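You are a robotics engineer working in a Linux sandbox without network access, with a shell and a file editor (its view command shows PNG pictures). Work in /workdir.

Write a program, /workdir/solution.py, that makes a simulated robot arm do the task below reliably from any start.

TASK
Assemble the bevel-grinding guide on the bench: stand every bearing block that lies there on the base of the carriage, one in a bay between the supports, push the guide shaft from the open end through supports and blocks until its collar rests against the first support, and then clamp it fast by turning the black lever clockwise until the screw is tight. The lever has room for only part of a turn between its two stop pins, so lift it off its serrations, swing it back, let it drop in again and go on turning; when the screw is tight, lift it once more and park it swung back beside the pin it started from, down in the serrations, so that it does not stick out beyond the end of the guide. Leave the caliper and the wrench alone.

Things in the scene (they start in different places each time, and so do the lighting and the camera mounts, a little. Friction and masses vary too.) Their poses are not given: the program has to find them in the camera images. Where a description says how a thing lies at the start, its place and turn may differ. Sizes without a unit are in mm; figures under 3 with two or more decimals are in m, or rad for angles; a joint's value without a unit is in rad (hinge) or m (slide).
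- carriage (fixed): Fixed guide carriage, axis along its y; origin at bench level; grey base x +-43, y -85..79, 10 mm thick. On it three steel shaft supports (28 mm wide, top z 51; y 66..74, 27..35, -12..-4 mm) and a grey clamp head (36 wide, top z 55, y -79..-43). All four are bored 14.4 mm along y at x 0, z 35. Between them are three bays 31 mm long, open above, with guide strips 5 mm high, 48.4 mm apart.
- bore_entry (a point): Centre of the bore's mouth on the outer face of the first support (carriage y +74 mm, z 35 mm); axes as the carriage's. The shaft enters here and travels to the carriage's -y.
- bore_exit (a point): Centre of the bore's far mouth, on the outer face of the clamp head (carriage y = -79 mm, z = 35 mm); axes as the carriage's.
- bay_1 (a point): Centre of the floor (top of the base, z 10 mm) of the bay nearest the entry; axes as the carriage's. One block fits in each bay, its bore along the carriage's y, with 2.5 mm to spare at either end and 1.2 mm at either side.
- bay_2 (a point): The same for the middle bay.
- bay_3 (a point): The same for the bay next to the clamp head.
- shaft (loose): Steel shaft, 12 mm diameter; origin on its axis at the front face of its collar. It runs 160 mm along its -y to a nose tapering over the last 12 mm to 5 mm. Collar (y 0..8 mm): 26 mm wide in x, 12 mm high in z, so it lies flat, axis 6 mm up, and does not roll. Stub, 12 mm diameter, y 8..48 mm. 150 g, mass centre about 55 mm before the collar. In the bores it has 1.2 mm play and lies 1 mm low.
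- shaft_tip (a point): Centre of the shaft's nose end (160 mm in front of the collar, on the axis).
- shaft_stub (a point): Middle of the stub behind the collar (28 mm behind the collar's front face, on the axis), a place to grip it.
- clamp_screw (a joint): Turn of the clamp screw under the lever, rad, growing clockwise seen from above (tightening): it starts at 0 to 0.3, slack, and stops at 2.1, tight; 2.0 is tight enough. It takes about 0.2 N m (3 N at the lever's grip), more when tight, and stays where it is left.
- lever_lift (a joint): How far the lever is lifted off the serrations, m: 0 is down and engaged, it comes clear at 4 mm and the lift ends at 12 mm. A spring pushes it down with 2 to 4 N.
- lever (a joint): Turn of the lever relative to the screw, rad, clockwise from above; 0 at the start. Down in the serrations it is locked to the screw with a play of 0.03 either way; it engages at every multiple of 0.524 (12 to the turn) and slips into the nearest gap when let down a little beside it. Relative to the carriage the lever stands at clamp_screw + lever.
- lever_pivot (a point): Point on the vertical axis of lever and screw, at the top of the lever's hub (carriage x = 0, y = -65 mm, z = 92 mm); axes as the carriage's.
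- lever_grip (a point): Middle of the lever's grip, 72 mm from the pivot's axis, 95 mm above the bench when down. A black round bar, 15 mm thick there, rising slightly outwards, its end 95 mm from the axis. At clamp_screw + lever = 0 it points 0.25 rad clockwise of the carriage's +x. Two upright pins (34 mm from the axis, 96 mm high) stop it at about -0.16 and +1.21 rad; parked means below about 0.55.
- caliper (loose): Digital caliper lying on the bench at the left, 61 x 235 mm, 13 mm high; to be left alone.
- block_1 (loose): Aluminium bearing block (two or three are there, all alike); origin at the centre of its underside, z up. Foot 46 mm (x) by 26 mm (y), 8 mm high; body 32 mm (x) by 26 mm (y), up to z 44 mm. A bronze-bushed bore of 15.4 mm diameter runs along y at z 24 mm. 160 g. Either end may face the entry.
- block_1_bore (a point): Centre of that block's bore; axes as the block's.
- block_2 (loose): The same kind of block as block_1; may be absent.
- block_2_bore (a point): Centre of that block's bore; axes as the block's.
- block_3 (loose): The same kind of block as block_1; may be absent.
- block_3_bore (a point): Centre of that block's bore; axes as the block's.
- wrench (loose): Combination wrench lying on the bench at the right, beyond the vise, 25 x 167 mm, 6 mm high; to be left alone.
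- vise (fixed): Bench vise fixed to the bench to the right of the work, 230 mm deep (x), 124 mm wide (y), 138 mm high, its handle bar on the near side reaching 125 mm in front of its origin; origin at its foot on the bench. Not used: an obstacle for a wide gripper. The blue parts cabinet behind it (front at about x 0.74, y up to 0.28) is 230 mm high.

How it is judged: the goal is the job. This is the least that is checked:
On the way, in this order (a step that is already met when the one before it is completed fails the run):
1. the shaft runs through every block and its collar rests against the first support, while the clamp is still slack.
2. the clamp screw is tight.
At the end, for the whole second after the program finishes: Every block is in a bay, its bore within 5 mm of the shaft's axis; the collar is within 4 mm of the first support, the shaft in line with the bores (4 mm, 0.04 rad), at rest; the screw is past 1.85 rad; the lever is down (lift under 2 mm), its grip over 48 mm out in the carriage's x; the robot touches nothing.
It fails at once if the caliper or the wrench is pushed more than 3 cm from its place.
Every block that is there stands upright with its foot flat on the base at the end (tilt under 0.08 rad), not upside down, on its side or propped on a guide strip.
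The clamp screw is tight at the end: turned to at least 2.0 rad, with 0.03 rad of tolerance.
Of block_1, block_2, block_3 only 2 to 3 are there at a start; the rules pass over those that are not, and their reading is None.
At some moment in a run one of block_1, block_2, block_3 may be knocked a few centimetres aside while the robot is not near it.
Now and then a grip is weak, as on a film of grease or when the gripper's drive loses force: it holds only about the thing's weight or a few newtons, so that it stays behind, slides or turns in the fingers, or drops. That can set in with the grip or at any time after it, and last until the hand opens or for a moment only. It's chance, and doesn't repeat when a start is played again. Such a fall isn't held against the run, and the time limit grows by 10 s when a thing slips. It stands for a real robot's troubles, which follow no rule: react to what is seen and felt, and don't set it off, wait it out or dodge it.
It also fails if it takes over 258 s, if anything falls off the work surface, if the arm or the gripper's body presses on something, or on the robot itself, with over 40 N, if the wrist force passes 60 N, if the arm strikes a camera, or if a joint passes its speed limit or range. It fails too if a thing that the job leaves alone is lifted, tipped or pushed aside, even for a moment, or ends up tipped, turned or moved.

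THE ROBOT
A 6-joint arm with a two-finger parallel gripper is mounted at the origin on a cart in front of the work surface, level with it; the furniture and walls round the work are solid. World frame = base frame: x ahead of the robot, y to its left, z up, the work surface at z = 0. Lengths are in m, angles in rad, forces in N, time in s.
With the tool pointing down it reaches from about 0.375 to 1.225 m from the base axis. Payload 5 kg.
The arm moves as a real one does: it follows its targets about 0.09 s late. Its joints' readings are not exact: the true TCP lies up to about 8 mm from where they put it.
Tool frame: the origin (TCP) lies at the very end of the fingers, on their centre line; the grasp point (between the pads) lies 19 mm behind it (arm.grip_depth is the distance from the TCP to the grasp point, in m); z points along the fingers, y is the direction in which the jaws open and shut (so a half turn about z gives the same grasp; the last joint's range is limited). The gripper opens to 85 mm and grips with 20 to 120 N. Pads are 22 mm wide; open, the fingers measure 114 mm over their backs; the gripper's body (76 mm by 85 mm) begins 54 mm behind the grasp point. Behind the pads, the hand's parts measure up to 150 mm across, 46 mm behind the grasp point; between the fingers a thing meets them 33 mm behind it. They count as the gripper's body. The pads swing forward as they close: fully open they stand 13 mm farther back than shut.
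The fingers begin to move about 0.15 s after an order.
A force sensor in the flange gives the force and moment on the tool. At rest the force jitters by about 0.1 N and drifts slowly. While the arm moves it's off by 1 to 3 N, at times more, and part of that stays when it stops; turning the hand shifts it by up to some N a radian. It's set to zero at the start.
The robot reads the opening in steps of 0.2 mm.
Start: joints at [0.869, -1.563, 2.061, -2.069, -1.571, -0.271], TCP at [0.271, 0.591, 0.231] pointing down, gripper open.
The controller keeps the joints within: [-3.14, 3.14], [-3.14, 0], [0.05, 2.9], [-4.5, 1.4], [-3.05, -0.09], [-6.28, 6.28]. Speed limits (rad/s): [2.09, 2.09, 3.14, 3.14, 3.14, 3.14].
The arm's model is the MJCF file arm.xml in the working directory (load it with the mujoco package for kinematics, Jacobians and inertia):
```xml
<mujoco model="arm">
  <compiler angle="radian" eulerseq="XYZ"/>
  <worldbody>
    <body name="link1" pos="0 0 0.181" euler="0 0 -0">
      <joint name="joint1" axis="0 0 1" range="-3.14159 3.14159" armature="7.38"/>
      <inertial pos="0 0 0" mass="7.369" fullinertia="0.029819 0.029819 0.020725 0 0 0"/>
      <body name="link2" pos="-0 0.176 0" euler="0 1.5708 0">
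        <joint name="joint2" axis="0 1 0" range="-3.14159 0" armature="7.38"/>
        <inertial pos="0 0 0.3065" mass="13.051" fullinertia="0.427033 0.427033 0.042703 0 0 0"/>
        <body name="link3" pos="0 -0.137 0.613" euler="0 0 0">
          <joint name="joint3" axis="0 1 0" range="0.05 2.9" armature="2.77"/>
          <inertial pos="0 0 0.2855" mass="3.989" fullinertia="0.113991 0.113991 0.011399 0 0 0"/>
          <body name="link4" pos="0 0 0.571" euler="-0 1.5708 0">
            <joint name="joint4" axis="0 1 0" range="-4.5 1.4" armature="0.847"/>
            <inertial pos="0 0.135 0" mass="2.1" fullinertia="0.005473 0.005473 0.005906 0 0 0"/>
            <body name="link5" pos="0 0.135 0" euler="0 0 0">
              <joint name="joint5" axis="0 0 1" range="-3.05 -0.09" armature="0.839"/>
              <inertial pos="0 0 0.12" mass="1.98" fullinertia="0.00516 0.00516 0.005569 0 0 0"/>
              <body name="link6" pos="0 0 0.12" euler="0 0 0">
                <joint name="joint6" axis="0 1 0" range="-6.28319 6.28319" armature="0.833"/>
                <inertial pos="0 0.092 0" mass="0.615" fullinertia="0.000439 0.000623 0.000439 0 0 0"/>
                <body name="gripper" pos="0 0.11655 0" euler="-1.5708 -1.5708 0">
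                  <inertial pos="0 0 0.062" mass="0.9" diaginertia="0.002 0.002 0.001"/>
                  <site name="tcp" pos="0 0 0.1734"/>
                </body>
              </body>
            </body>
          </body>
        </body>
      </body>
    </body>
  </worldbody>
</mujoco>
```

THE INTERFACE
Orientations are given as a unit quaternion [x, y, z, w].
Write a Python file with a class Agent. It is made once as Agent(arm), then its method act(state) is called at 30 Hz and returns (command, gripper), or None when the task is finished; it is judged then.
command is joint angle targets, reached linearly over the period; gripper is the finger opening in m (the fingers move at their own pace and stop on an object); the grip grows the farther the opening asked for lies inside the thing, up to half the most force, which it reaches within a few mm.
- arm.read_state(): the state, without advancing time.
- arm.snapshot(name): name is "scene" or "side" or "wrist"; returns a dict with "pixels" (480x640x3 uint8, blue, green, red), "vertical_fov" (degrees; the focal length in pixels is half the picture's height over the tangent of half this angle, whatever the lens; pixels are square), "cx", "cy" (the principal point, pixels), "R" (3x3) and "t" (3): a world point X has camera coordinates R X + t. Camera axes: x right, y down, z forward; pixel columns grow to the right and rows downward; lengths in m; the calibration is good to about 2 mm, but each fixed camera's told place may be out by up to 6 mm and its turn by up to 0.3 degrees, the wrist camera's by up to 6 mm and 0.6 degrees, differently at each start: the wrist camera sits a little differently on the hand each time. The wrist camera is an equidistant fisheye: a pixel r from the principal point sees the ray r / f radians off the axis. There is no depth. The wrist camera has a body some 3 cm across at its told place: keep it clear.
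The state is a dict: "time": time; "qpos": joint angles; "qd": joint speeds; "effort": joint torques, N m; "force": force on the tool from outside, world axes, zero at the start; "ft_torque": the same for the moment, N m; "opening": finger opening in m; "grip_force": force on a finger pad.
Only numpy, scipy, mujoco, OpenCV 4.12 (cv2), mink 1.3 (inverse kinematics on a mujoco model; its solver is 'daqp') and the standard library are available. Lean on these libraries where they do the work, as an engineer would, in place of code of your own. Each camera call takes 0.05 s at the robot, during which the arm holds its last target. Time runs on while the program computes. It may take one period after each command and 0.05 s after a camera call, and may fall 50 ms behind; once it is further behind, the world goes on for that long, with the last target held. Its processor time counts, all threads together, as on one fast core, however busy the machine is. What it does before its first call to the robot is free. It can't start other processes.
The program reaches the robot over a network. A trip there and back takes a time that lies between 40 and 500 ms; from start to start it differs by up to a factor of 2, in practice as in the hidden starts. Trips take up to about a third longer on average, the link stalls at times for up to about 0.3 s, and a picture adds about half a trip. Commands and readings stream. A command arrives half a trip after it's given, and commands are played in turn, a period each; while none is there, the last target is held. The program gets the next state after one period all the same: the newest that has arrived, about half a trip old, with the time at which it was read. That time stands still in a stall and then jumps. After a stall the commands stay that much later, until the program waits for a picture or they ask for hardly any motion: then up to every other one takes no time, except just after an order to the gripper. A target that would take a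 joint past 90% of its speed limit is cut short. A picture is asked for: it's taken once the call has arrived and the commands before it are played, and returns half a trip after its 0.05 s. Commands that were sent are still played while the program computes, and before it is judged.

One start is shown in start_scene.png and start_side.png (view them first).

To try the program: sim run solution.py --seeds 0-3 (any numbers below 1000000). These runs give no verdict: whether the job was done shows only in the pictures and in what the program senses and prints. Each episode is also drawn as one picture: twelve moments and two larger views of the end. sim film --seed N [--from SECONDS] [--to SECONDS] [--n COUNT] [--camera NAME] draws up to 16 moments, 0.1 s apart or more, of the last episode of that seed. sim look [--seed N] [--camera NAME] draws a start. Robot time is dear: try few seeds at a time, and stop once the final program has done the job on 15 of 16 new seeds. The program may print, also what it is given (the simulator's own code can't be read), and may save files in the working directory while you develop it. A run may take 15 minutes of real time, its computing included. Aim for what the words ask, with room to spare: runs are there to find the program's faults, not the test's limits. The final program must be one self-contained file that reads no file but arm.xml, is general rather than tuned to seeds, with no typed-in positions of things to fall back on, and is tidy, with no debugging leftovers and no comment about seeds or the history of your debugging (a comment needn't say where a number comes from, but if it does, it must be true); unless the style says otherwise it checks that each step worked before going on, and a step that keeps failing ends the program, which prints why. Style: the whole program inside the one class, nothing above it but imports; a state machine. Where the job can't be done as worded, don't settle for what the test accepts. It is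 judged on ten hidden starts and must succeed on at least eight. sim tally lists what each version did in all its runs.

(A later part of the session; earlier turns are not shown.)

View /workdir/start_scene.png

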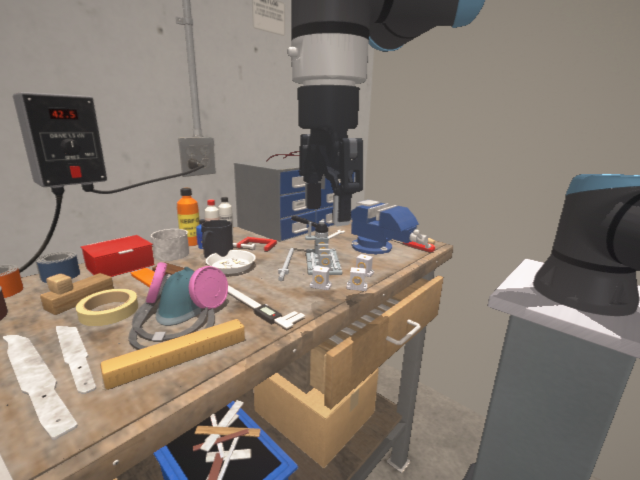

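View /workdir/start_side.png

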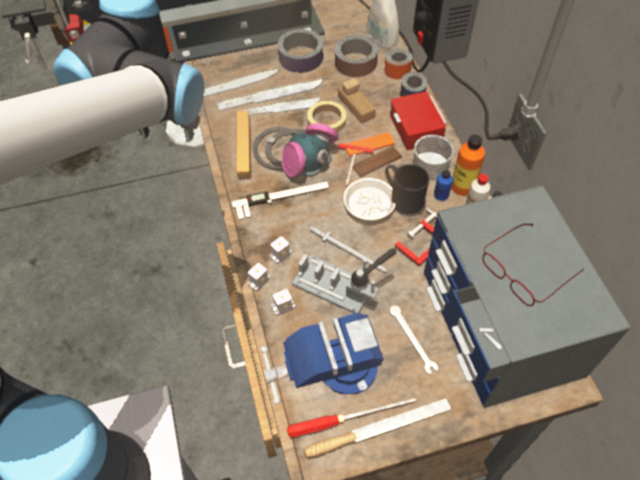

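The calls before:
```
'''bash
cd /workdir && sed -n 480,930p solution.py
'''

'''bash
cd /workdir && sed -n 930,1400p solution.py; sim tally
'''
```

```text
                                 cv2.INTER_LINEAR, borderValue=(128,) * 3).mean() for view in views)

        darkest = sorted(np.arange(-0.2, 1.25, 0.02), key=brightness)[:3]
        lever, score = self.best_fit(self.lever_shape, map(self.lever_pose, darkest), views, (5,))
        if score > self.SEEN:
            self.lever_angle = -self.yaw_of(np.linalg.inv(self.lever_pose(0)) @ lever)
        return score > self.SEEN

    def locate_block(self, views, area, leaning):
        """Pose of a block not yet known within the area, or None.

        Unless it plainly stands upright, it is also sought toppled and, if asked, leaning on something.
        """
        solids, middle, yaws = self.solids(), np.array([[0, 0, 0.022]]), np.arange(0, 2 * np.pi, 0.16)

        def best_of(stances, keep):
            guesses = (guess for guess in self.search(self.block_shape, views, area, stances, yaws, keep)
                       if self.clearance(self.to_world(guess, middle), solids) > 0.009)
            return self.fit_block(itertools.islice(guesses, 30), views, solids)

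        fits = [best_of([self.stance(0, 0, floor) for floor in (0, self.BASE_TOP)], 6)]
        if fits[0][1] < self.CERTAIN or fits[0][0][2, 2] < np.cos(0.03):
            fits.append(best_of([self.stance(0, np.pi / 2, 0), self.stance(self.ON_SIDE, 0, 0)], 6))
            if leaning:
                fits.append(best_of([self.stance(pitch, roll, floor) for floor in (0, 0.005, 0.01, 0.015)
                                     for roll in np.arange(-4, 6) * np.pi / 10
                                     for pitch in np.linspace(0, 2.0, 1 + round(9 * np.cos(roll)))], 1))
        found, score = max(fits, key=lambda item: item[1])
        return found if score > self.SEEN else None

    def fit_block(self, guesses, views, solids):
        """The best free fit of a block, or a fit flat on bench or base if that is about as good."""
        found, score = self.best_fit(self.block_shape, guesses, views, self.SPATIAL, solids)
        if found is not None and found[2, 2] > np.cos(0.15):
            x, y, z = self.to_world(found, np.array([0, 0, 0.035]))
            floor = self.BASE_TOP if z > 0.04 else 0.0
            flat = self.fit(self.block_shape, self.pose(x, y, floor, self.yaw_of(found)), views, self.PLANAR, solids)
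            if flat[1] > score - 0.05:
                return flat
        return found, score

    def stance(self, pitch, roll, floor):
        """Pose of a block turned so, its middle over the origin, its lowest corner on the floor."""
        frame = self.pose(pitch=pitch, roll=roll) @ self.pose(z=-0.022)
        frame[2, 3] += floor - self.lowest(self.block_shape, frame)
        return frame

    def locate_shaft(self, views):
        """Pose of the shaft, or None: where it was left, hanging from the entry, or fallen."""
        solids = self.solids(self.shaft)

        def rated(guess):
            frame, score = self.fit(self.shaft_shape, guess, views, self.SPATIAL, solids)
            collar = self.fit(self.collar_shape, frame, views, (), solids, (2,))[1]
            return frame, (2 * score + collar) / 3

        def best(guesses):
            return max(map(rated, guesses), key=lambda item: item[1])

        found, score = rated(self.shaft)
        if score < self.CERTAIN:
            hanging = [self.in_line(self.ENTRY_Y) @ self.pose(z=-0.001, roll=-droop) @ self.pose(y=out)
                       for out in np.arange(0, self.SHAFT_LENGTH, 0.006)
                       for droop in ((0.03, 0.028 / (out + self.STUB_END)) if out > 0.09 else (0.02,))]
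            stances = [self.pose(z=height, roll=roll) for height, roll in
                       ((0.006, 0), (0.009, -0.06), (0.011, -0.1), (0.012, 0.04), (0.017, 0), (0.021, 0))]
            fallen = self.search(self.shaft_shape, views, self.around(self.shaft, 0.12), stances,
                                 self.yaw_of(self.unrolled(self.shaft)) + np.arange(-0.8, 0.8, 0.03), 4)
            fallen = [guess for guess in fallen if self.clearance(
                self.to_world(guess, self.shaft_shape.edges[:, :3] * [0, 1, 0]), solids) > 0.003]
            found, _ = best([found, *hanging, *fallen])
            found, score = best([found] + [self.unrolled(found) @ self.pose(y=y, pitch=turn) for y in (-0.003, 0.003)
                                           for turn in np.arange(6) * np.pi / 6])
        if score < self.GLIMPSED:
            return None
        if abs(found[2, 1]) < 0.035 and self.to_world(found, np.array([0, -0.055, 0]))[2] < 0.0075:
            return self.pose(*found[:2, 3], 0.006, self.yaw_of(self.unrolled(found)))  # flat on the bench
        return found

    def review_hold(self):
        """See how the block sits in the fingers and make up for a shift; tell whether that was possible."""
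        plan = self.plan
        yield from self.settle()
        self.slipped = False
        view = yield from self.look()
        expected = self.target @ np.linalg.inv(plan.hold)
        free = (1, 2, 3) if abs(plan.hold[0, 1]) > 0.5 else (0, 2, 4)
        guesses = [self.pose(z=-slide) @ expected for slide in (0, 0.004, 0.008, 0.012)]
        found, score = self.best_fit(self.block_shape, guesses, [view], free, self.solids(self.blocks[self.current]))
        shift, turn = self.separation(expected, found)
        if score < self.SEEN or shift > 0.014 or turn > 0.15:
            return False
        if shift > 0.0015 or turn > 0.03:
            self.report(f"the block has slid {1e3 * shift:.0f} mm in the fingers")
            plan.hold = np.linalg.inv(found) @ self.target
            yield from self.move(expected @ plan.hold, 0.03)
        return True

    def shaft_in_hand(self, hold):
        """The same for the shaft."""
        view = yield from self.look()
        expected = self.target @ np.linalg.inv(hold)
        found, score = self.fit(self.rod_shape, expected, [view], self.PLANAR, self.solids(self.shaft))
        shift, turn = self.separation(expected, found)
        if score < self.GLIMPSED or shift > 0.004 or turn > 0.03:
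            return None
        return np.linalg.inv(found) @ self.target

    # ------------------------------------------------------------------ planning

    def clearance(self, points, solids):
        """Least distance, up to 2 cm, from the points to the solids' boxes; negative inside."""
        least = 0.02
        for shape, frame in solids:
            local = self.to_local(frame, points)
            near = local[((local > shape.low.min(0) - least) & (local < shape.high.max(0) + least)).all(1)]
            if len(near):
                beyond = np.maximum(shape.low - near[:, None], near[:, None] - shape.high).T
                distance = np.sqrt((np.maximum(beyond, 0) ** 2).sum(0)) + np.minimum(beyond.max(0), 0)
                least = max(min(least, distance.min()), 0.0)
        return least

    def sweep_is_clear(self, points, start, end, solids, margin):
        """Whether points fixed in a frame keep the margin while it moves from start to end."""
        shift, turn = self.separation(start, end)
        shares = np.linspace(1, 0, 2 + int(shift / 0.012 + turn / 0.2))
        return all(self.clearance(np.vstack([self.to_world(self.between(start, end, share), points)
                                             for share in shares[first::4]]), solids) >= margin
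                   for first in range(min(4, len(shares))))

    def can_reach(self, grasp, opening, solids):
        """Whether the arm can bring the open hand down to the pose without touching anything."""
        if self.tilt_of(grasp) > self.MAX_TILT:
            return False
        hand, above = self.hand_points(opening), self.approach(grasp)
        closed = self.to_world(grasp, self.hand_points(min(opening, 0.026)))
        return (closed[:, 2].min() > 0.0005
                and self.sweep_is_clear(hand, above[-1], grasp, solids, 0.002)
                and self.sweep_is_clear(hand, above[0], above[-1], solids, 0.002)
                and (self.tilt_of(grasp) < 0.25 or (self.arm_allows(grasp) and self.arm_allows(above[0]))))

    def arm_allows(self, frame):
        """Whether the joints stay in range, and forearm, wrist and camera clear of everything."""
        joints = self.joints
        for share in np.linspace(0, 1, 7)[1:]:
            joints = self.inverse(self.between(self.target, frame, share), joints)
        low, high = self.model.jnt_range[:5].T
        miss = max(self.separation(self.forward(joints, self.errors), frame))
        elbow, wrist, knuckle = (self.data.body(name).xpos for name in ("link3", "link4", "link5"))
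        links = np.vstack([np.linspace(elbow, wrist, 20), np.linspace(wrist, knuckle, 6)])
        camera, solids = (frame @ self.nominal_mount)[:3, 3], self.solids()
        ball = self.unit(np.array(list(itertools.product((-1, 0, 1), repeat=3))))
        return (miss < 0.005 and (joints[:5] > low + 0.1).all() and (joints[:5] < high - 0.13).all()
                and min(np.hypot(*wrist[:2]), np.hypot(*knuckle[:2])) > 0.22 and wrist[2] > 0.14
                and self.clearance(np.vstack(links[:, None] + 0.07 * ball), solids) > 0.01
                and np.linalg.norm(links - camera, axis=1).min() > 0.11
                and camera[2] > (0.045 if camera[0] < self.OPEN_AREA[1, 0] else 0.09)
                and self.clearance(camera + 0.02 * ball, solids) > 0.01)

    def block_grasps(self, axes):
        """Feasible grasps of the current block across the given axes, the most upright first."""
        block = self.blocks[self.current]
        options = []
        pitches = np.linspace(-np.pi, np.pi, 40, endpoint=False)
        for axis, flip, pitch, depth in itertools.product(axes, (0, np.pi), pitches, (0.008, 0.001)):
            if axis == 0 and abs(pitch) > 1.6:
                continue  # the foot would be between the fingers
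            hold = self.pose(0, 0, 0.029, flip + np.pi / 2 * (1 - axis), pitch, np.pi) @ self.pose(z=depth)
            grasp = block @ hold
            cost = (self.tilt_of(grasp) - 60 * depth - 0.3 * grasp[2, 0]
                    + 0.03 * abs(self.wrap(self.yaw_of(grasp) - self.yaw_of(self.target))))
            if self.tilt_of(grasp) < self.MAX_TILT:
                options.append((cost, hold, (0.032, 0.026)[axis]))
        for _, hold, width in sorted(options, key=lambda option: option[0]):
            for opening in (width + 0.014, width + 0.007):
                if self.can_reach(block @ hold, opening, self.solids(block)):
                    yield SimpleNamespace(hold=hold, width=width, opening=opening)
                    break

    def plan_seating(self):
        """A grasp and a route that take the current block straight into a free bay, or None."""
        taken = [self.bay_of(block) for block in self.blocks]
        bays = [y for index, y in enumerate(self.BAYS) if index not in taken][:taken.count(None)]
        goals = [self.carriage @ self.pose(0, y, self.BASE_TOP, yaw) for y in bays for yaw in (0, np.pi)]
        return self.plan_transfer(self.block_grasps((0,)), goals, (-0.074, 0.074))

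    def plan_regrasp(self):
        """A grasp and a route that stand the current block on open bench, or None."""
        goals = [self.pose(*spot, yaw=self.yaw_of(self.carriage) + yaw)
                 for spot in self.roomy_spots() for yaw in np.arange(8) * np.pi / 4]
        return self.plan_transfer(self.block_grasps((0, 1)), goals, ())

    def plan_turning(self):
        """A grasp and a route that lay a toppled block so that it can be stood up next, or None."""
        up = self.blocks[self.current][2, :3]
        if up[2] > 0.7:
            return None
        lying = [self.pose(yaw=sign * np.pi / 2) @ self.stance(0, sign * np.pi / 2, 0) if abs(up[1]) > 0.7
                 else self.pose(yaw=(1 - sign) * np.pi / 2) @ self.stance(sign * self.ON_SIDE, 0, 0)
                 for sign in (-1, 1)]  # each with its top towards +x
        places = (self.pose(*spot, yaw=yaw) for spot in self.roomy_spots() for yaw in np.arange(8) * np.pi / 4)
        solids, leaning = self.solids(self.blocks[self.current]), self.pose(z=0.013, pitch=1.05, roll=np.pi)
        places = itertools.islice((place for place in places
                                   if self.can_reach(place @ leaning @ self.pose(yaw=np.pi), 0.05, solids)), 8)
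        return self.plan_transfer(self.block_grasps((0, 1)), [place @ pose for place in places for pose in lying], ())

    def roomy_spots(self):
        """A few places, the nearest first, with room all round for the hand."""
        block = self.blocks[self.current]
        circle = np.array([[np.cos(turn), np.sin(turn), 0] for turn in np.arange(0, 2 * np.pi, 0.3)])
        room = np.vstack([circle * radius + [0, 0, z] for radius, z in
                          ((0.012, 0.005), (0.03, 0.005), (0.04, 0.04), (0.07, 0.11))])
        spots = [spot for spot in self.open_spots(0.02)
                 if self.clearance(room + [*spot, 0], self.solids(block)) > 0.008]
        spots.sort(key=lambda spot: abs(np.linalg.norm(spot - block[:2, 3]) - 0.04))
        return spots[::1 + len(spots) // 5]

    def open_spots(self, step):
        return np.array(list(itertools.product(*(np.arange(*span, step) for span in self.OPEN_AREA.T))))

    def plan_transfer(self, grasps, goals, lanes):
        """The first of the grasps with which there is a route to one of the goals, or None."""
        solids = self.solids(self.blocks[self.current])
        tries = 0
        for plan in grasps:
            ends = list(itertools.islice((goal for goal in goals
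                                          if self.can_reach(goal @ plan.hold, plan.opening, solids)), 6))
            if ends and self.plan_route(plan, ends, lanes):
                return plan
            tries += bool(ends)
            if tries == 4:
                break
        return None

    def plan_route(self, plan, goals, lanes):
        """Give the plan the best route of block poses; tell whether there is one.

        Best is low over bare bench and into the bay from the side (a lane), because a block
        that falls from there stays on its foot. Failing that, it goes over the top.
        """
        block = self.blocks[self.current]
        solids, body = self.solids(block), self.block_shape.edges[::2, :3]
        points = np.vstack([body, self.to_world(plan.hold, self.hand_points(plan.width))])

        def raised(frame, height, spot=None):
            shift = (0, 0) if spot is None else spot - frame[:2, 3]
            return self.pose(*shift, height - self.lowest(self.block_shape, frame)) @ frame

        def length(route):
            return sum(np.dot(self.separation(a, b), (1, 0.04)) + 0.04 for a, b in zip(route, route[1:]))

        def clear(start, end, margin, drop):
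            key = start.tobytes(), end.tobytes(), drop
            if key not in known:
                below = self.pose(z=-drop)
                known[key] = ((not drop or self.sweep_is_clear(body, below @ start, below @ end, solids, 0.002))
                              and self.sweep_is_clear(points, start, end, solids, margin))
            return known[key]

        known = {}
        outward = self.unit(np.array([self.OPEN_AREA.mean(0) - block[:2, 3], -(block @ plan.hold)[:2, 2]]))
        slants = [np.zeros(2), *(0.03 * outward), *(0.06 * outward)]  # to get out from under the vise
        at_rest = self.clearance(self.to_world(block, points), solids)
        for height, drop in ((0.03, 0.028), (0.042, 0.024), (0.08, 0), (0.115, 0)):
            lifts = (raised(block, max(height, self.lowest(self.block_shape, block)), block[:2, 3] + slant)
                     for slant in slants)
            lifted = next((lift for lift in lifts if clear(block, lift, min(0.003, at_rest - 0.0005), 0)), None)
            if lifted is None:
                continue
            margin = np.clip(self.clearance(self.to_world(lifted, points), solids) - 0.001, 0.0005, 0.006)
            options = []
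            for goal in goals:
                over = raised(goal, height)
                offset = self.to_local(over, lifted[:3, 3])
                gate = over @ self.pose(x=offset[0])
                in_lane = lanes and abs(offset[0]) < max(lanes) and np.less(self.separation(lifted, gate), (0.012, 0.7)).all()
                if in_lane and clear(gate, over, 0.0015, 0):
                    plan.route, plan.over, plan.goal = [lifted, gate], over, goal
                    return True
                gates = [over] if not lanes or height > 0.05 else []
                gates += [gate for gate in (over @ self.pose(x=lane) for lane in lanes if height < 0.05)
                          if clear(gate, gate, margin, drop) and clear(gate, over, 0.0015, 0)]
                for gate in gates:
                    detours = [[raised(frame, height, spot)] for spot in self.open_spots(0.035)
                               for frame in (lifted, gate)]
                    options += [([lifted, *detour, gate], over, goal) for detour in [[], *detours]]
            for route, over, goal in sorted(options, key=lambda option: length(option[0]))[:150]:
                if all(clear(a, b, margin, drop) for a, b in zip(route, route[1:])):
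                    plan.route, plan.over, plan.goal = route, over, goal
                    return True
        return False

    def shaft_route(self):
        """Poses of the shaft from where it lies to just before the entry, passing the supports."""
        shaft, waiting = self.unrolled(self.shaft), self.ENTRY_Y + self.SHAFT_LENGTH + 0.007
        depth = self.depth_of(shaft)
        if depth > 0:
            return [self.in_line(self.ENTRY_Y + self.SHAFT_LENGTH - depth)]
        lifted = self.pose(*shaft[:2, 3], self.BORE_Z, self.yaw_of(shaft))
        nose = self.to_local(self.carriage, self.to_world(shaft, np.array([0, -self.SHAFT_LENGTH, 0])))
        beside = [self.in_line(waiting, np.clip(nose[0], -0.03, 0.03))] if nose[1] < self.ENTRY_Y + 0.005 else []
        return [lifted, *beside, self.in_line(waiting)]

    # -------------------------------------------------------------------- motion

    def inverse(self, frame, joints):
        """Joint targets that put the TCP at the pose, found from nearby ones."""
        self.configuration.update(joints + self.errors[6:12])
        self.tcp_task.set_target(mink.SE3.from_matrix(np.linalg.inv(self.base_pose(self.errors)) @ frame))
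        for _ in range(2):
            step = mink.solve_ik(self.configuration, [self.tcp_task], 1.0, "daqp", damping=1e-9)
            self.configuration.integrate_inplace(step, 1.0)
        return self.configuration.q - self.errors[6:12]

    def measured_pose(self):
        return self.forward(self.state["qpos"], self.errors)

    def aim(self, frame):
        self.target, self.joints = frame, self.inverse(frame, self.joints)

    def follow(self, path, duration, alarm=None, ramp=0.5):
        """Run along path(0..1), speeding up and slowing down for the ramp's share of the time.

        Tells whether the end was reached without an alarm. With an alarm set, the arm
        waits while no new readings arrive.
        """
        times = (np.arange(max(2, round(duration / self.PERIOD))) + 0.5)
        times /= len(times)
        speeds = np.sin(np.pi / 2 * np.minimum(np.minimum(times, 1 - times) / ramp, 1)) ** 2
        for share in np.cumsum(speeds) / speeds.sum():
            while alarm and ramp < 0.5 and self.stale_periods > 2:
                yield
            if alarm and alarm():
                return False
            self.aim(path(share))
            yield
        return True

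    def move(self, goal, speed=0.2, alarm=None):
        start = self.target
        shift, turn = self.separation(start, goal)
        lean = np.linalg.norm(start[:3, 2] - goal[:3, 2])
        duration = max(shift / speed, (turn + 2.5 * shift) / 1.25, lean / 0.45 + 2.5 * shift, 2.8 * np.sqrt(shift))
        return (yield from self.follow(lambda share: self.between(start, goal, share), duration, alarm))

    def feel(self, goal, speed, limit, alarm=None):
        """Creep to the goal; if the force changes by more than the limit, stay where it did."""
        yield from self.settle()
        start, alarm = self.target, self.either(self.force_over(limit), alarm)
        duration = self.separation(start, goal)[0] / speed + 0.15
        arrived = yield from self.follow(lambda share: self.between(start, goal, share), duration, alarm,
                                         min(0.15 / duration, 0.4))
        if arrived:
            yield from self.settle(alarm)
        if arrived and not alarm():
            return True
        self.aim(self.measured_pose())
        yield
        return False

    def swing(self, angle, lift, speed, limit):
        """Turn the held lever to the angle; stop if the force changes by more than the limit."""
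        start, alarm = self.lever_angle, self.either(self.force_over(limit), lambda: self.slipped)
        duration = abs(angle - start) / speed + 0.3
        arrived = yield from self.follow(lambda share: self.lever_hand(start + share * (angle - start), lift),
                                         duration, alarm, min(0.3 / duration, 0.4))
        if arrived:
            yield from self.settle(alarm)
        if arrived and not alarm():
            self.lever_angle = angle
            return True
        x, y, _ = self.to_local(self.lever_pose(0), self.measured_pose()[:3, 3])
        self.lever_angle = -np.arctan2(y, x)
        yield from self.move(self.lever_hand(self.lever_angle, lift))
        return False

    def travel(self, goal):
        """Move at travel height, turning the long way round if the last joint needs it."""
        turn = self.wrap(self.yaw_of(goal) - self.yaw_of(self.target))
        if abs(self.joints[5] - turn) > 3.6:
            halfway = (self.target[:3, 3] + goal[:3, 3]) / 2
            yield from self.move(self.downward(*halfway, self.yaw_of(self.target) + turn / 2 + np.pi))
        yield from self.move(goal)

    def approach(self, grasp):
        """Poses from travel height down to just behind the grasp."""
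        behind = grasp @ self.pose(z=-0.04)
        return [self.pose(z=max(0.0, self.TRAVEL_HEIGHT - behind[2, 3])) @ behind, behind]

    def reach(self, grasp):
        """Bring the hand down to the grasp; tell whether it got there without meeting anything."""
        above, behind = self.approach(grasp)
        yield from self.move(above)
        yield from self.move(behind)
        return (yield from self.feel(grasp, 0.03, 8))

    def withdraw(self):
        above, behind = self.approach(self.target)
        if self.tilt_of(self.target) > 0.02:
            yield from self.move(behind, 0.1)
        yield from self.move(above)

    def put_down(self, shape, hold):
        """If the fingers still have the thing, lower it until it rests on something."""
        height = self.lowest(shape, self.target @ np.linalg.inv(hold))
        yield from self.feel(self.pose(z=0.001 - height) @ self.target, 0.012, 5, self.hand_is_empty)

    def settle(self, alarm=None):
        """Wait until the arm has caught up with its target."""
        start = self.state["time"]
        while self.state["time"] < start + 1.5 and not (alarm and alarm()):
            lag = np.abs(self.state["qpos"] - self.joints).max()
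            held_back = self.state["time"] > start + 0.15 and np.abs(self.state["qd"]).max() < 0.006
            if lag < (3e-3 if held_back else 3e-4):
                break
            yield

    def set_jaw(self, opening):
        """Order an opening and wait until the fingers are there or have come to rest."""
        self.jaw, start, readings = opening, self.state["time"], {}
        while abs(self.state["opening"] - opening) > 0.0005 and self.state["time"] < start + 2:
            yield
            readings[self.state["time"]] = self.state["opening"]
            values = list(readings.values())
            if len(values) > 6 and np.ptp(values) > 0.001 and np.ptp(values[-6:]) < 0.0003:
                break

    def grip(self, width, squeeze):
        """Close on a thing of that width; tell whether it is held firmly."""
        yield from self.set_jaw(width - squeeze)
        self.least_grip = max(20.0, 0.6 * self.state["grip_force"])
        self.slipped = self.grip_is_weak()
        return not self.slipped and self.state["opening"] < width + 0.001

    def let_go(self, opening):
        yield from self.set_jaw(max(opening, self.state["opening"] + 0.005))
        yield from self.withdraw()

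    def force_over(self, limit):
        """An alarm for a change of the wrist force from what it is now."""
        before = np.array(self.state["force"])
        return lambda: np.linalg.norm(self.state["force"] - before) > limit

    def grip_is_weak(self):
        return self.state["grip_force"] < self.least_grip

    def hand_is_empty(self):
        return self.grip_is_weak() and self.state["opening"] < self.jaw + 0.0008

    @staticmethod
    def either(first, second):
```

```text
    def either(first, second):
        return lambda: first() or bool(second and second())

    def look(self):
        yield from self.settle()
        shot = self.arm.snapshot("wrist")
        self.state = self.arm.read_state()
        return self.make_view(shot, self.state["qpos"], self.state["opening"])

    def look_over_bench(self):
        views = []
        self.jaw = 0.085
        for *place, roll in self.SURVEY_POSES:
            yield from self.travel(self.pose(*place, roll + np.pi))
            views.append((yield from self.look()))
        return views

    def look_around(self, point, count=3):
        """Views of the point from different sides, without turning the hand."""
        centre, views = self.downward(*point[:2], self.TRAVEL_HEIGHT, self.yaw_of(self.target)), []
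        for x, y in ((-0.035, 0.045), (-0.065, -0.045), (-0.115, 0.01))[:count]:
            goal = centre @ self.pose(x, y)
            spot = np.minimum(goal[:2, 3], self.WORK_AREA[1] - [0.09, 0.02])
            goal[:2, 3] = spot * max(1.0, 0.39 / np.hypot(*spot))
            yield from self.move(goal)
            views.append((yield from self.look()))
        return views

    # ------------------------------------------------------------------ geometry

    @staticmethod
    def pose(x=0.0, y=0.0, z=0.0, yaw=0.0, pitch=0.0, roll=0.0):
        frame = np.eye(4)
        frame[:3, :3] = Rotation.from_euler("ZYX", [yaw, pitch, roll]).as_matrix()
        frame[:3, 3] = x, y, z
        return frame

    def downward(self, x, y, z, yaw):
        """Pose of the TCP pointing down, the camera on the side that the yaw gives."""
        return self.pose(x, y, z, yaw, roll=np.pi)

    @staticmethod
    def nudge(twist):
        """The transform made of a shift and a rotation vector."""
        frame = np.eye(4)
        frame[:3, :3] = cv2.Rodrigues(np.array(twist[3:], float))[0]
        frame[:3, 3] = twist[:3]
        return frame

    def between(self, start, end, share):
        turn = Rotation.from_matrix(start[:3, :3].T @ end[:3, :3]).as_rotvec()
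        return start @ self.nudge(share * np.hstack([self.to_local(start, end[:3, 3]), turn]))

    @staticmethod
    def separation(first, second):
        """Distance and angle between two poses."""
        cosine = (np.vdot(first[:3, :3], second[:3, :3]) - 1) / 2
        return np.linalg.norm(first[:3, 3] - second[:3, 3]), np.arccos(min(max(cosine, -1), 1))

    @staticmethod
    def to_world(frame, points):
        return points @ frame[:3, :3].T + frame[:3, 3]

    @staticmethod
    def to_local(frame, points):
        return (points - frame[:3, 3]) @ frame[:3, :3]

    @staticmethod
    def around(frame, reach):
        """The corners of a square area about the pose."""
        return frame[:2, 3] + [[-reach], [reach]]

    @staticmethod
    def yaw_of(frame):
        return np.arctan2(frame[1, 0], frame[0, 0])

    @staticmethod
    def tilt_of(hand):
        return np.arccos(np.clip(-hand[2, 2], -1, 1))

    @staticmethod
    def wrap(angle):
        return (angle + np.pi) % (2 * np.pi) - np.pi

    @staticmethod
    def unit(vectors):
        return vectors / (np.linalg.norm(vectors, axis=-1, keepdims=True) + 1e-12)

    def lowest(self, shape, frame):
        return np.min(self.to_world(frame, shape.edges[:, :3])[:, 2] - np.abs(shape.edges[:, 6]))

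    def build_shapes(self):
        """Describe each thing, in mm, by edge samples (to see it) and boxes (to avoid it).

        An edge sample is a point, a tangent and a signed radius; a sample with a radius
        stands for the outline of a round bar around that point.
        """
        def line(a, b, step=3.0, radii=(0, 0)):
            a, b = np.array(a, float), np.array(b, float)
            count = max(1, round(np.linalg.norm(b - a) / step))
            share = (np.arange(count)[:, None] + 0.5) / count
            return np.hstack([(a + share * (b - a)) / 1e3, np.tile(self.unit(b - a), (count, 1)),
                              np.interp(share, [0, 1], radii) / 1e3])

        def rect(x0, x1, y0, y1, z, step=3.0):
            corners = [(x0, y0, z), (x1, y0, z), (x1, y1, z), (x0, y1, z)]
            return np.vstack([line(corners[i - 1], corners[i], step) for i in range(4)])

        def post(x0, x1, y0, y1, z0, z1):
            sides = [line((x, y, z0), (x, y, z1), 5) for x in (x0, x1) for y in (y0, y1)]
            return np.vstack([rect(x0, x1, y0, y1, z1)] + sides)

        def ring(centre, radius, axis, count=16):
            turn = np.linspace(0, 2 * np.pi, count, endpoint=False)[:, None]
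            u, v = np.delete(np.eye(3), axis, 0)
            points = centre + radius * (np.cos(turn) * u + np.sin(turn) * v)
            return np.hstack([points / 1e3, np.cos(turn) * v - np.sin(turn) * u, 0 * turn])

        def bar(a, b, r0, r1, step=5.0):
            return np.vstack([line(a, b, step, (s * r0, s * r1)) for s in (-1, 1)])

        def shape(edges, boxes):
            limits = np.array(boxes, float).reshape(-1, 3, 2) / 1e3
            return SimpleNamespace(edges=np.vstack(edges), low=limits[..., 0], high=limits[..., 1])

        supports = [(-14, 14, y, y + 8, 10, 51) for y in (66, 27, -12)]
        strips = [(24.2, 30.2, -43, 66, 10, 15), (-30.2, -24.2, -43, 66, 10, 15)]
        head = [(-18, 18, -79, -43, 10, 55), (-18, 18, -83, -47, 55, 78), (-12, 12, -77, -53, 78, 98)]
        pins = [(18, 45, -72, -49, 47, 55), (28, 39, -65, -55, 55, 96),
                (-19, 9, -110, -79, 47, 55), (-12, -1, -103, -93, 55, 96)]
        self.carriage_shape = shape(
            [rect(-43, 43, -85, 79, 9.5, 6)] + [post(*box[:4], 18, 51) for box in supports]
            + [rect(*box[:4], box[5], 6) for box in strips + pins[::2]] + [line((-18, -43, 55), (18, -43, 55))]
            + [ring((0, y, 35), r, 1) for y in (74, 35, -4, -43) for r in (7.2, 9.5)],
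            [(-43, 43, -85, 79, 0, 9.5)] + supports + strips + head + pins)
        body = (-16, 16, -13, 13, 8, 44)
        self.block_shape = shape(
            [post(*body), rect(16, 23, -13, 13, 8), rect(-23, -16, -13, 13, 8),
             rect(-23, 23, -13, 13, 0), ring((0, 0, 45.5), 2.7, 2, 8)]
            + [line((x, y, 0), (x, y, 8), 4) for x in (-23, 23) for y in (-13, 13)]
            + [ring((0, y, 24), r, 1) for y in (-13, 13) for r in (7.7, 10)],
            [body, (-23, 23, -13, 13, 0, 8)])
        self.collar_shape = shape([rect(-13, 13, 0, 8, 5.5, 2)], [(-13, 13, 0, 8, -6, 5.5)])
        self.rod_shape = shape(
            [bar((0, -148, 0), (0, 0, 0), 6, 6, 8), bar((0, -160, 0), (0, -148, 0), 2.5, 6, 3),
             bar((0, 8, 0), (0, 48, 0), 6, 6), line((-2, -160, 0), (2, -160, 0), 1)], [])
        self.shaft_shape = shape([self.rod_shape.edges, self.collar_shape.edges],
                                 [(-4, 4, -160, 48, -4, 4), (-13, 13, 0, 8, -6, 5.5)])
        self.lever_shape = shape([bar((54, 0, 92), (88, 0, 97.5), 7.5, 7.5, 2)],
                                 [(15, 50, -6, 6, 80, 97), (50, 72, -4, 4, 89, 97), (72, 95, -4, 4, 93, 101)])
        self.vise_shape = shape(
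            [rect(-6, 1, -48, 48, 131), rect(24, 31, -48, 48, 131), rect(41, 85, -30, 30, 138),
             line((-42, 48, 130), (70, 48, 130)), line((-78, 48, 87), (-10, 48, 87)),
             line((-10, 48, 63), (95, 48, 63))],
            [(-85, 0, -48, 48, 86, 130), (-12, 100, -48, 48, 20, 130), (-110, 0, -30, 30, 40, 120),
             (40, 86, -31, 31, 0, 138), (-22, 102, -35, 35, 0, 30), (-12, 92, -52, 52, 0, 30),
             (5, 75, -63, 63, 0, 30), (-126, -104, -60, 60, 70, 114)])
        self.fence_shape = shape(  # keeps the hand out of the clutter beyond the work area's far corner
            [np.empty((0, 7))], [(0, 400, -800, 400, 0, 260), (-320, 400, 0, 400, 0, 130)])
        self.caliper_shape = shape(
            [rect(-28, 118, -8, 8, 4, 6), rect(-83, -28, -14, 16, 12), rect(-111, -99, -45, -8, 4),
             rect(-93, -83, -43, -8, 4)],
            [(-119, 119, -9, 9, 0, 4), (-84, -24, -18, 17, 0, 12), (-112, -82, -46, 0, 0, 4)])

    def hand_parts(self, opening):
        """The hand's convex parts, each as points on its surface in the tool frame."""
        def link(start, end, half_x, half_thickness):
            start, end = np.array(start), np.array(end)
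            normal = self.unit(end - start)[::-1] * [1, -1] * half_thickness
            spine = np.linspace(start, end, 2 + int(np.linalg.norm(end - start) / 12))
            shares = np.linspace(-1, 1, 3 if half_x < 20 else 7)
            return np.array([(u * half_x, *(point + v * normal)) for point in spine
                             for u in shares for v in shares if max(abs(u), abs(v)) == 1]) / 1e3

        gap = opening * 500
        tip = np.sqrt(57.15 ** 2 - (gap - 5) ** 2) - 57
        elbow = (55 + gap / 6, -88 - gap / 2)
        finger = [link((gap + 4, tip), (gap + 4, tip - 12), 11, 4),
                  link((gap + 7, tip - 12), (gap + 7, tip - 42), 11, 7),
                  link((gap + 1, tip - 44), (gap + 30, tip - 50), 13, 8),
                  link((0.75 * gap + 10, tip - 55), (13, -101), 19, 7),
                  link((gap + 25, tip - 45), elbow, 14, 7)]
        palm = [link((0, -73), (0, -173), 38, 42.5), link((-elbow[0], elbow[1]), elbow, 14, 7)]
        return finger + [part * [1, -1, 1] for part in finger] + palm

    def hand_points(self, opening):
        if opening not in self.hand_cache:
            camera = self.nominal_mount[:3, 3] + list(itertools.product((-0.022, 0, 0.022), repeat=3))
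            self.hand_cache[opening] = np.vstack([*self.hand_parts(opening), camera])
        return self.hand_cache[opening]

    # --------------------------------------------------------------- calibration

    def forward(self, joints, errors):
        """True TCP pose in the bench's frame for the joint readings.

        The errors are those of the camera mount (6), the joint readings (6) and the
        bench's height and tilt (3).
        """
        self.data.qpos[:] = joints + errors[6:12]
        mujoco.mj_kinematics(self.model, self.data)
        frame = np.eye(4)
        frame[:3, :3] = self.data.site("tcp").xmat.reshape(3, 3)
        frame[:3, 3] = self.data.site("tcp").xpos
        return self.base_pose(errors) @ frame

    def base_pose(self, errors):
        return self.nudge([0, 0, *errors[12:], 0])

    def camera_pose(self, joints, errors):
        return self.forward(joints, errors) @ self.nominal_mount @ self.nudge(errors[:6])

    def project(self, camera, points):
        local = self.to_local(camera, points)
        radius = np.hypot(local[..., 0], local[..., 1]) + 1e-9
        scale = self.focal * np.arctan2(radius, local[..., 2]) / radius
        return local[..., :2] * scale[..., None] + self.centre

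    def onto_bench(self, camera, pixels):
        offset = (pixels - self.centre) / self.focal
        angle = np.linalg.norm(offset, axis=1, keepdims=True)
        rays = np.hstack([offset * np.sinc(angle / np.pi), np.cos(angle)]) @ camera[:3, :3].T
        return camera[:2, 3] - rays[:, :2] * camera[2, 3] / rays[:, 2:]

    def plan_map(self, view, origin, size, cell, height):
        """For cv2.remap: the pixels that show a level grid at the given height."""
        rows, columns = np.indices(size[::-1])
        grid = np.dstack([origin[0] + columns * cell, origin[1] + rows * cell,
                          np.full(rows.shape, height)])
        return self.project(view.camera, grid).astype(np.float32)

    def make_view(self, shot, joints, opening):
        """A wrist picture with its pose, its shadow-proof colours and a mask without the hand."""
        if self.nominal_mount is None:
            told = np.eye(4)
            told[:3, :3], told[:3, 3] = shot["R"], shot["t"]
            self.nominal_mount = np.linalg.inv(told @ self.forward(joints, np.zeros(15)))
            self.focal = len(shot["pixels"]) / 2 / np.tan(np.radians(shot["vertical_fov"]) / 2)
            self.centre = np.array([shot["cx"], shot["cy"]])
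        pixels = shot["pixels"]
        mixing = np.float32([[1 / 3, 1 / 3, 1 / 3], [-1.2, 0, 1.2], [-0.6, 1.2, -0.6]])
        colours = cv2.transform(cv2.log(cv2.GaussianBlur(np.float32(pixels), (0, 0), 0.6) + 50), mixing)
        free = np.ones(pixels.shape[:2], np.uint8)
        free[415:] = 0  # the gripper's body
        mount = self.nominal_mount @ self.nudge(self.errors[:6])
        for part in self.hand_parts(opening)[:-2]:
            cv2.fillConvexPoly(free, cv2.convexHull(np.int32(self.project(mount, part).round())), 0)
        return SimpleNamespace(pixels=pixels, colours=colours, free=cv2.erode(free, np.ones((7, 7), np.uint8)),
                               joints=np.array(joints), camera=self.camera_pose(joints, self.errors))

    def match_bench(self, views, levels):
        """Pixel pairs that show the same bit of the bench's texture in two views."""
        cell, origin = 0.0008, self.WORK_AREA[0]
        size = (np.ptp(self.WORK_AREA, axis=0) / cell).astype(int)
        plans, masks, matches = [], [], []
        for view in views:
            where = self.plan_map(view, origin, size, cell, 0.0)
            light, warmth, _ = cv2.split(cv2.remap(view.colours, where, None, cv2.INTER_LINEAR))
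            detail = cv2.GaussianBlur(light, (0, 0), 0.8) - cv2.GaussianBlur(light, (0, 0), 4 + levels)
            plans.append(np.uint8(128 + 127 * np.tanh(18 * detail)))
            free = cv2.remap(view.free, where, None, cv2.INTER_NEAREST) > 0
            bench = free & (warmth > np.median(warmth[free]) - 0.15)
            masks.append(np.uint8(cv2.blur(np.float32(bench), (21, 21)) > 0.95))
        for i in range(len(views) - 1):
            corners = cv2.goodFeaturesToTrack(plans[i], 300, 0.003, 14, mask=masks[i], blockSize=11)
            for j in range(i + 1, len(views) if corners is not None else 0):
                first = corners[masks[j][tuple(corners[:, 0, ::-1].astype(int).T)] > 0]
                if len(first) == 0:
                    continue
                second, found, misfit = cv2.calcOpticalFlowPyrLK(
                    plans[i], plans[j], first, None, winSize=(23, 23), maxLevel=levels)
                good = (found[:, 0] > 0) & (misfit[:, 0] < 12)
                spots = [np.pad(p[good, 0] * cell + origin, ((0, 0), (0, 1))) for p in (first, second)]
                matches.append((i, j, self.project(views[i].camera, spots[0]),
                                self.project(views[j].camera, spots[1])))
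        return matches

    def calibrate(self, views):
        """Find the errors that make all views of the bench agree; tell whether they then do."""
        spread = np.array([0.004] * 3 + [0.007] * 3 + [0.001] + [0.004] * 4 + [0.001] + [0.002] * 3)

        def disagreement(scaled, matches, noise):
            cameras = [self.camera_pose(view.joints, scaled * spread) for view in views]
            gaps = [self.onto_bench(cameras[i], a) - self.onto_bench(cameras[j], b)
                    for i, j, a, b in matches]
            return np.concatenate([gap.ravel() / noise for gap in gaps] + [scaled / 2])

        for levels, noise in ((3, 0.002), (2, 0.0005), (0, 0.0002)):
            fit = least_squares(disagreement, self.errors / spread, loss="cauchy", max_nfev=12,
                                args=(self.match_bench(views, levels), noise))
            self.errors = fit.x * spread
            for view in views:
                view.camera = self.camera_pose(view.joints, self.errors)
        return len(fit.fun) > 400 and np.median(np.abs(fit.fun)) < 1.5

    # -------------------------------------------------------------------- vision

    def hidden(self, points, eye, solids):
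        """Which of the points the boxes of the (shape, pose) solids hide from the eye."""
        result = np.zeros(len(points), bool)
        for shape, frame in solids:
            start = self.to_local(frame, points)[:, None]
            ray = self.to_local(frame, eye) - start + 1e-9
            near, far = (shape.low + 2e-4 - start) / ray, (shape.high - 2e-4 - start) / ray
            enter, leave = np.minimum(near, far).max(2), np.maximum(near, far).min(2)
            result |= ((enter < leave) & (leave > 0)).any(1)
        return result

    def outline(self, shape, frame, view, solids):
        """The shape's edge samples that the view shows: points, pixels and image normals."""
        eye = view.camera[:3, 3]
        points = self.to_world(frame, shape.edges[:, :3])
        tangents = shape.edges[:, 3:6] @ frame[:3, :3].T
        points = points + shape.edges[:, 6:] * self.unit(np.cross(tangents, eye - points))
        pixels = self.project(view.camera, points)
        seen = cv2.remap(view.free, np.float32(pixels[None]), None, cv2.INTER_NEAREST)[0] > 0
        seen &= (pixels > 6).all(1) & (pixels[:, 0] < view.free.shape[1] - 7)
        seen &= ~self.hidden(points, eye, [(shape, frame), *solids])
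        along = self.unit(self.project(view.camera, points + 1e-4 * tangents) - pixels)
        return points[seen], pixels[seen], along[seen, ::-1] * [1, -1]

    def find_edges(self, view, pixels, normals, reach):
        """Offset along each normal to the best edge within reach (pixels), and its clarity 0..1."""
        steps = np.arange(-reach - 1, reach + 1.1, 0.5)
        spots = (pixels[:, None, None] + normals[:, None, None] * steps[:, None, None]
                 + (normals[:, ::-1] * [1, -1])[:, None, None] * np.array([[-1.2], [0], [1.2]]))
        strip = cv2.remap(view.colours, np.float32(spots).reshape(len(pixels), -1, 2), None,
                          cv2.INTER_LINEAR).reshape(len(pixels), -1, 3, 3)
        across = np.linalg.norm((strip[:, 2:] - strip[:, :-2]).mean(2), axis=2)
        along = np.linalg.norm(strip[:, 2:-2, 2] - strip[:, 2:-2, 0], axis=2) / 2.4
        before, here, after = across[:, :-2], across[:, 1:-1], across[:, 2:]
        clarity = here ** 2 / (here ** 2 + 0.016 ** 2 + 6 * along ** 2) * ((here >= before) & (here > after))
        merit = clarity * here ** 0.25 * np.exp(-(steps[2:-2] / reach) ** 2)
        best = np.arange(len(pixels)), merit.argmax(1)
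        bend = np.maximum(2 * here[best] - before[best] - after[best], 1e-6)
        fraction = np.clip((after[best] - before[best]) / bend, -1, 1) / 4
        return steps[2:-2][best[1]] + fraction, clarity[best]

    def fit(self, shape, frame, views, free, solids=(), reaches=(6, 4, 3, 2, 2)):
        """Move the shape onto its edges in the views; return its pose and a score 0..1.

        free lists the motions allowed, 0..2 along and 3..5 about the shape's own axes.
        """
        free, score = list(free), 0.0
        damping = np.diag(np.array([150.0] * 3 + [5.0] * 3)[free])
        for reach in reaches:
            slopes, offsets, clarities = [], [], []
            for view in views:
                points, pixels, normals = self.outline(shape, frame, view, solids)
                if len(points) < 8:
                    continue
                offset, clarity = self.find_edges(view, pixels, normals, reach)
                moved = self.project(view.camera, points[:, None] + 1e-4 * frame[:3, :3].T)
                slope = np.einsum("nij,nj->ni", moved - pixels[:, None], normals) / 1e-4
                slopes.append(np.hstack([slope, np.cross(self.to_local(frame, points), slope)]))
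                offsets.append(offset)
                clarities.append(clarity)
            if not slopes:
                return frame, 0.0
            slope, offset, clarity = np.vstack(slopes)[:, free], np.hstack(offsets), np.hstack(clarities)
            twist, misfit = np.zeros(6), offset
            for _ in range(3 if free else 0):
                weight = clarity / np.hypot(1, misfit / (0.3 * reach))
                twist[free] = np.linalg.lstsq(np.vstack([slope * weight[:, None], damping]),
                                              np.pad(offset * weight, (0, len(free))), rcond=None)[0]
                misfit = offset - slope @ twist[free]
            frame = frame @ self.nudge(twist)
            score = np.sum(clarity * np.exp(-0.5 * misfit ** 2)) / (len(misfit) + 5)
        if shape is self.block_shape and self.nipple_is_missing(frame, views, solids):
            score /= 2
        return frame, score

    def nipple_is_missing(self, block, views, solids):
        """Whether the block's brass nipple should show but does not; an empty bay has a block's edges."""
        points = self.to_world(block, np.array([[0, 0, 0.045], [0.008, 0, 0.044], [-0.008, 0, 0.044]]))
        contrasts = []
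        for view in views:
            pixels = np.float32(self.project(view.camera, points[None]))
            if (cv2.remap(view.free, pixels, None, cv2.INTER_NEAREST).all() and not
                    self.hidden(points, view.camera[:3, 3], [(self.block_shape, block), *solids]).any()):
                warmth = cv2.remap(view.colours, pixels, None, cv2.INTER_LINEAR)[0, :, 1]
                contrasts.append(warmth[0] - warmth[1:].mean())
        return bool(contrasts) and np.median(contrasts) < 0.1

    def best_fit(self, shape, guesses, views, free, solids=()):
        return max((self.fit(shape, guess, views, free, solids) for guess in guesses),
                   key=lambda item: item[1], default=(None, 0.0))

    def edge_layer(self, views, origin, size, cell, height):
        """Evidence, over a level grid, for an edge at that height in each of 12 directions."""
        doubled = np.arange(12, dtype=np.float32)[:, None, None] * np.pi / 6
        total, count = 0.0, 1.0
        for view in views:
            where = self.plan_map(view, origin, size, cell, height)
            plan = cv2.remap(view.colours, where, None, cv2.INTER_LINEAR, borderMode=cv2.BORDER_REPLICATE)
            dx, dy = (cv2.Scharr(plan, -1, *order, scale=1 / 16) for order in ((1, 0), (0, 1)))
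            cosine, sine = (np.einsum("ijk->ij", part) for part in (dy * dy - dx * dx, -2 * dx * dy))
            power = np.hypot(cosine, sine) + 1e-9
            free = cv2.remap(view.free, where, None, cv2.INTER_NEAREST)
            match = np.maximum(np.cos(doubled) * (cosine / power) + np.sin(doubled) * (sine / power), 0)
            total = total + (match * match * match - 0.21) * (free * power / (power + 0.06 ** 2))
            count = count + np.float32(free)
        return np.array([cv2.GaussianBlur(part, (3, 3), 0.6) for part in total / count])

    def search(self, shape, views, area, stances, yaws, keep):
        """Likely poses of the shape within the area, best first.

        A stance is a pose at x = y = 0; it is tried at every yaw and place. Up to `keep`
        places are returned for each stance.
        """
        cell, rise = 0.002, 0.003
        margin = int(np.linalg.norm(shape.edges[:, :3], axis=1).max() / cell) + 6
        size = (np.ptp(area, axis=0) / cell).astype(int) + 1
        layers, found = {}, []
        for stance in stances:
            tangents = shape.edges[:, 3:6] @ stance[:3, :3].T
            points = (self.to_world(stance, shape.edges[:, :3])
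                      + shape.edges[:, 6:] * self.unit(np.cross(tangents, [0, 0, 1])))
            eyes = np.array([[0.2, 0.2, 1], [-0.2, 0.2, 1], [0.2, -0.2, 1], [-0.2, -0.2, 1]])
            covered = np.any([self.hidden(points, eye, [(shape, stance)]) for eye in eyes], axis=0)
            used = np.flatnonzero(~covered & (np.abs(tangents[:, 2]) < 0.75))
            used = used[::1 + len(used) // 100]
            points, bearings = points[used], np.arctan2(tangents[used, 1], tangents[used, 0])
            levels = np.rint(points[:, 2] / rise).astype(int).tolist()
            for level in set(levels) - set(layers):
                layer = self.edge_layer(views, area[0] - margin * cell, size + 2 * margin, cell, level * rise)
                layers[level] = sliding_window_view(layer, size[::-1], axis=(1, 2))
            spots = np.outer(np.exp(1j * yaws), points[:, 0] + 1j * points[:, 1]) / cell
            index = np.rint([np.add.outer(yaws, bearings) * 12 / np.pi, spots.imag + margin, spots.real + margin])
            scores = np.zeros((len(yaws), size[1], size[0]), np.float32)
            for score, samples in zip(scores, index.astype(int).transpose(1, 2, 0).tolist()):
                for level, (direction, row, column) in zip(levels, samples):
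                    score += layers[level][direction % 12, row, column]
            best = scores.max(0) / (len(points) + 10)
            for _ in range(keep):
                _, merit, _, (column, row) = cv2.minMaxLoc(best)
                x, y = area[0] + cell * np.array([column, row])
                found.append((merit, self.pose(x, y, yaw=yaws[scores[:, row, column].argmax()]) @ stance))
                cv2.circle(best, (column, row), 8, -1.0, -1)
        return [frame for _, frame in sorted(found, key=lambda item: -item[0])]
version 1, dev/e0.py: 1 runs, on seeds 0; peak wrist force 0 N, highest fall 0 mm, largest shift of a thing to be left alone 0 mm
version 2, dev/e1.py: 3 runs, on seeds 0-2; peak wrist force 2 N, highest fall 0 mm, largest shift of a thing to be left alone 0 mm
version 3, dev/e2.py: 6 runs, on seeds 0-5; peak wrist force 2 N, highest fall 0 mm, largest shift of a thing to be left alone 0 mm
version 4, dev/dbg.py: 1 runs, on seeds 0; peak wrist force 17 N, highest fall 0 mm, largest shift of a thing to be left alone 0 mm
version 5, dev/dbg.py: 4 runs, on seeds 1-2,6,10; peak wrist force 55 N, highest fall 0 mm, largest shift of a thing to be left alone 0 mm
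version 6, dev/dbg.py: 4 runs, on seeds 2,8,11,23; peak wrist force 37 N, highest fall 0 mm, largest shift of a thing to be left alone 0 mm
version 7, dev/dbg.py: 3 runs, on seeds 2-4; peak wrist force 29 N, highest fall 792 mm, largest shift of a thing to be left alone 0 mm
version 8, dev/dbg.py: 3 runs, on seeds 3-5; peak wrist force 22 N, highest fall 11 mm, largest shift of a thing to be left alone 0 mm
version 9, dev/dbg.py: 3 runs, on seeds 0,2,5; peak wrist force 76 N, highest fall 13 mm, largest shift of a thing to be left alone 0 mm
version 10, dev/dbg.py: 3 runs, on seeds 0-1,4; peak wrist force 31 N, highest fall 861 mm, largest shift of a thing to be left alone 0 mm
version 11, dev/dbg.py: 4 runs, on seeds 0,3-5; peak wrist force 72 N, highest fall 10 mm, largest shift of a thing to be left alone 4 mm
version 12, dev/dbg.py: 3 runs, on seeds 2,4-5; peak wrist force 17 N, highest fall 16 mm, largest shift of a thing to be left alone 0 mm
The program as it stands hasn't run.
```

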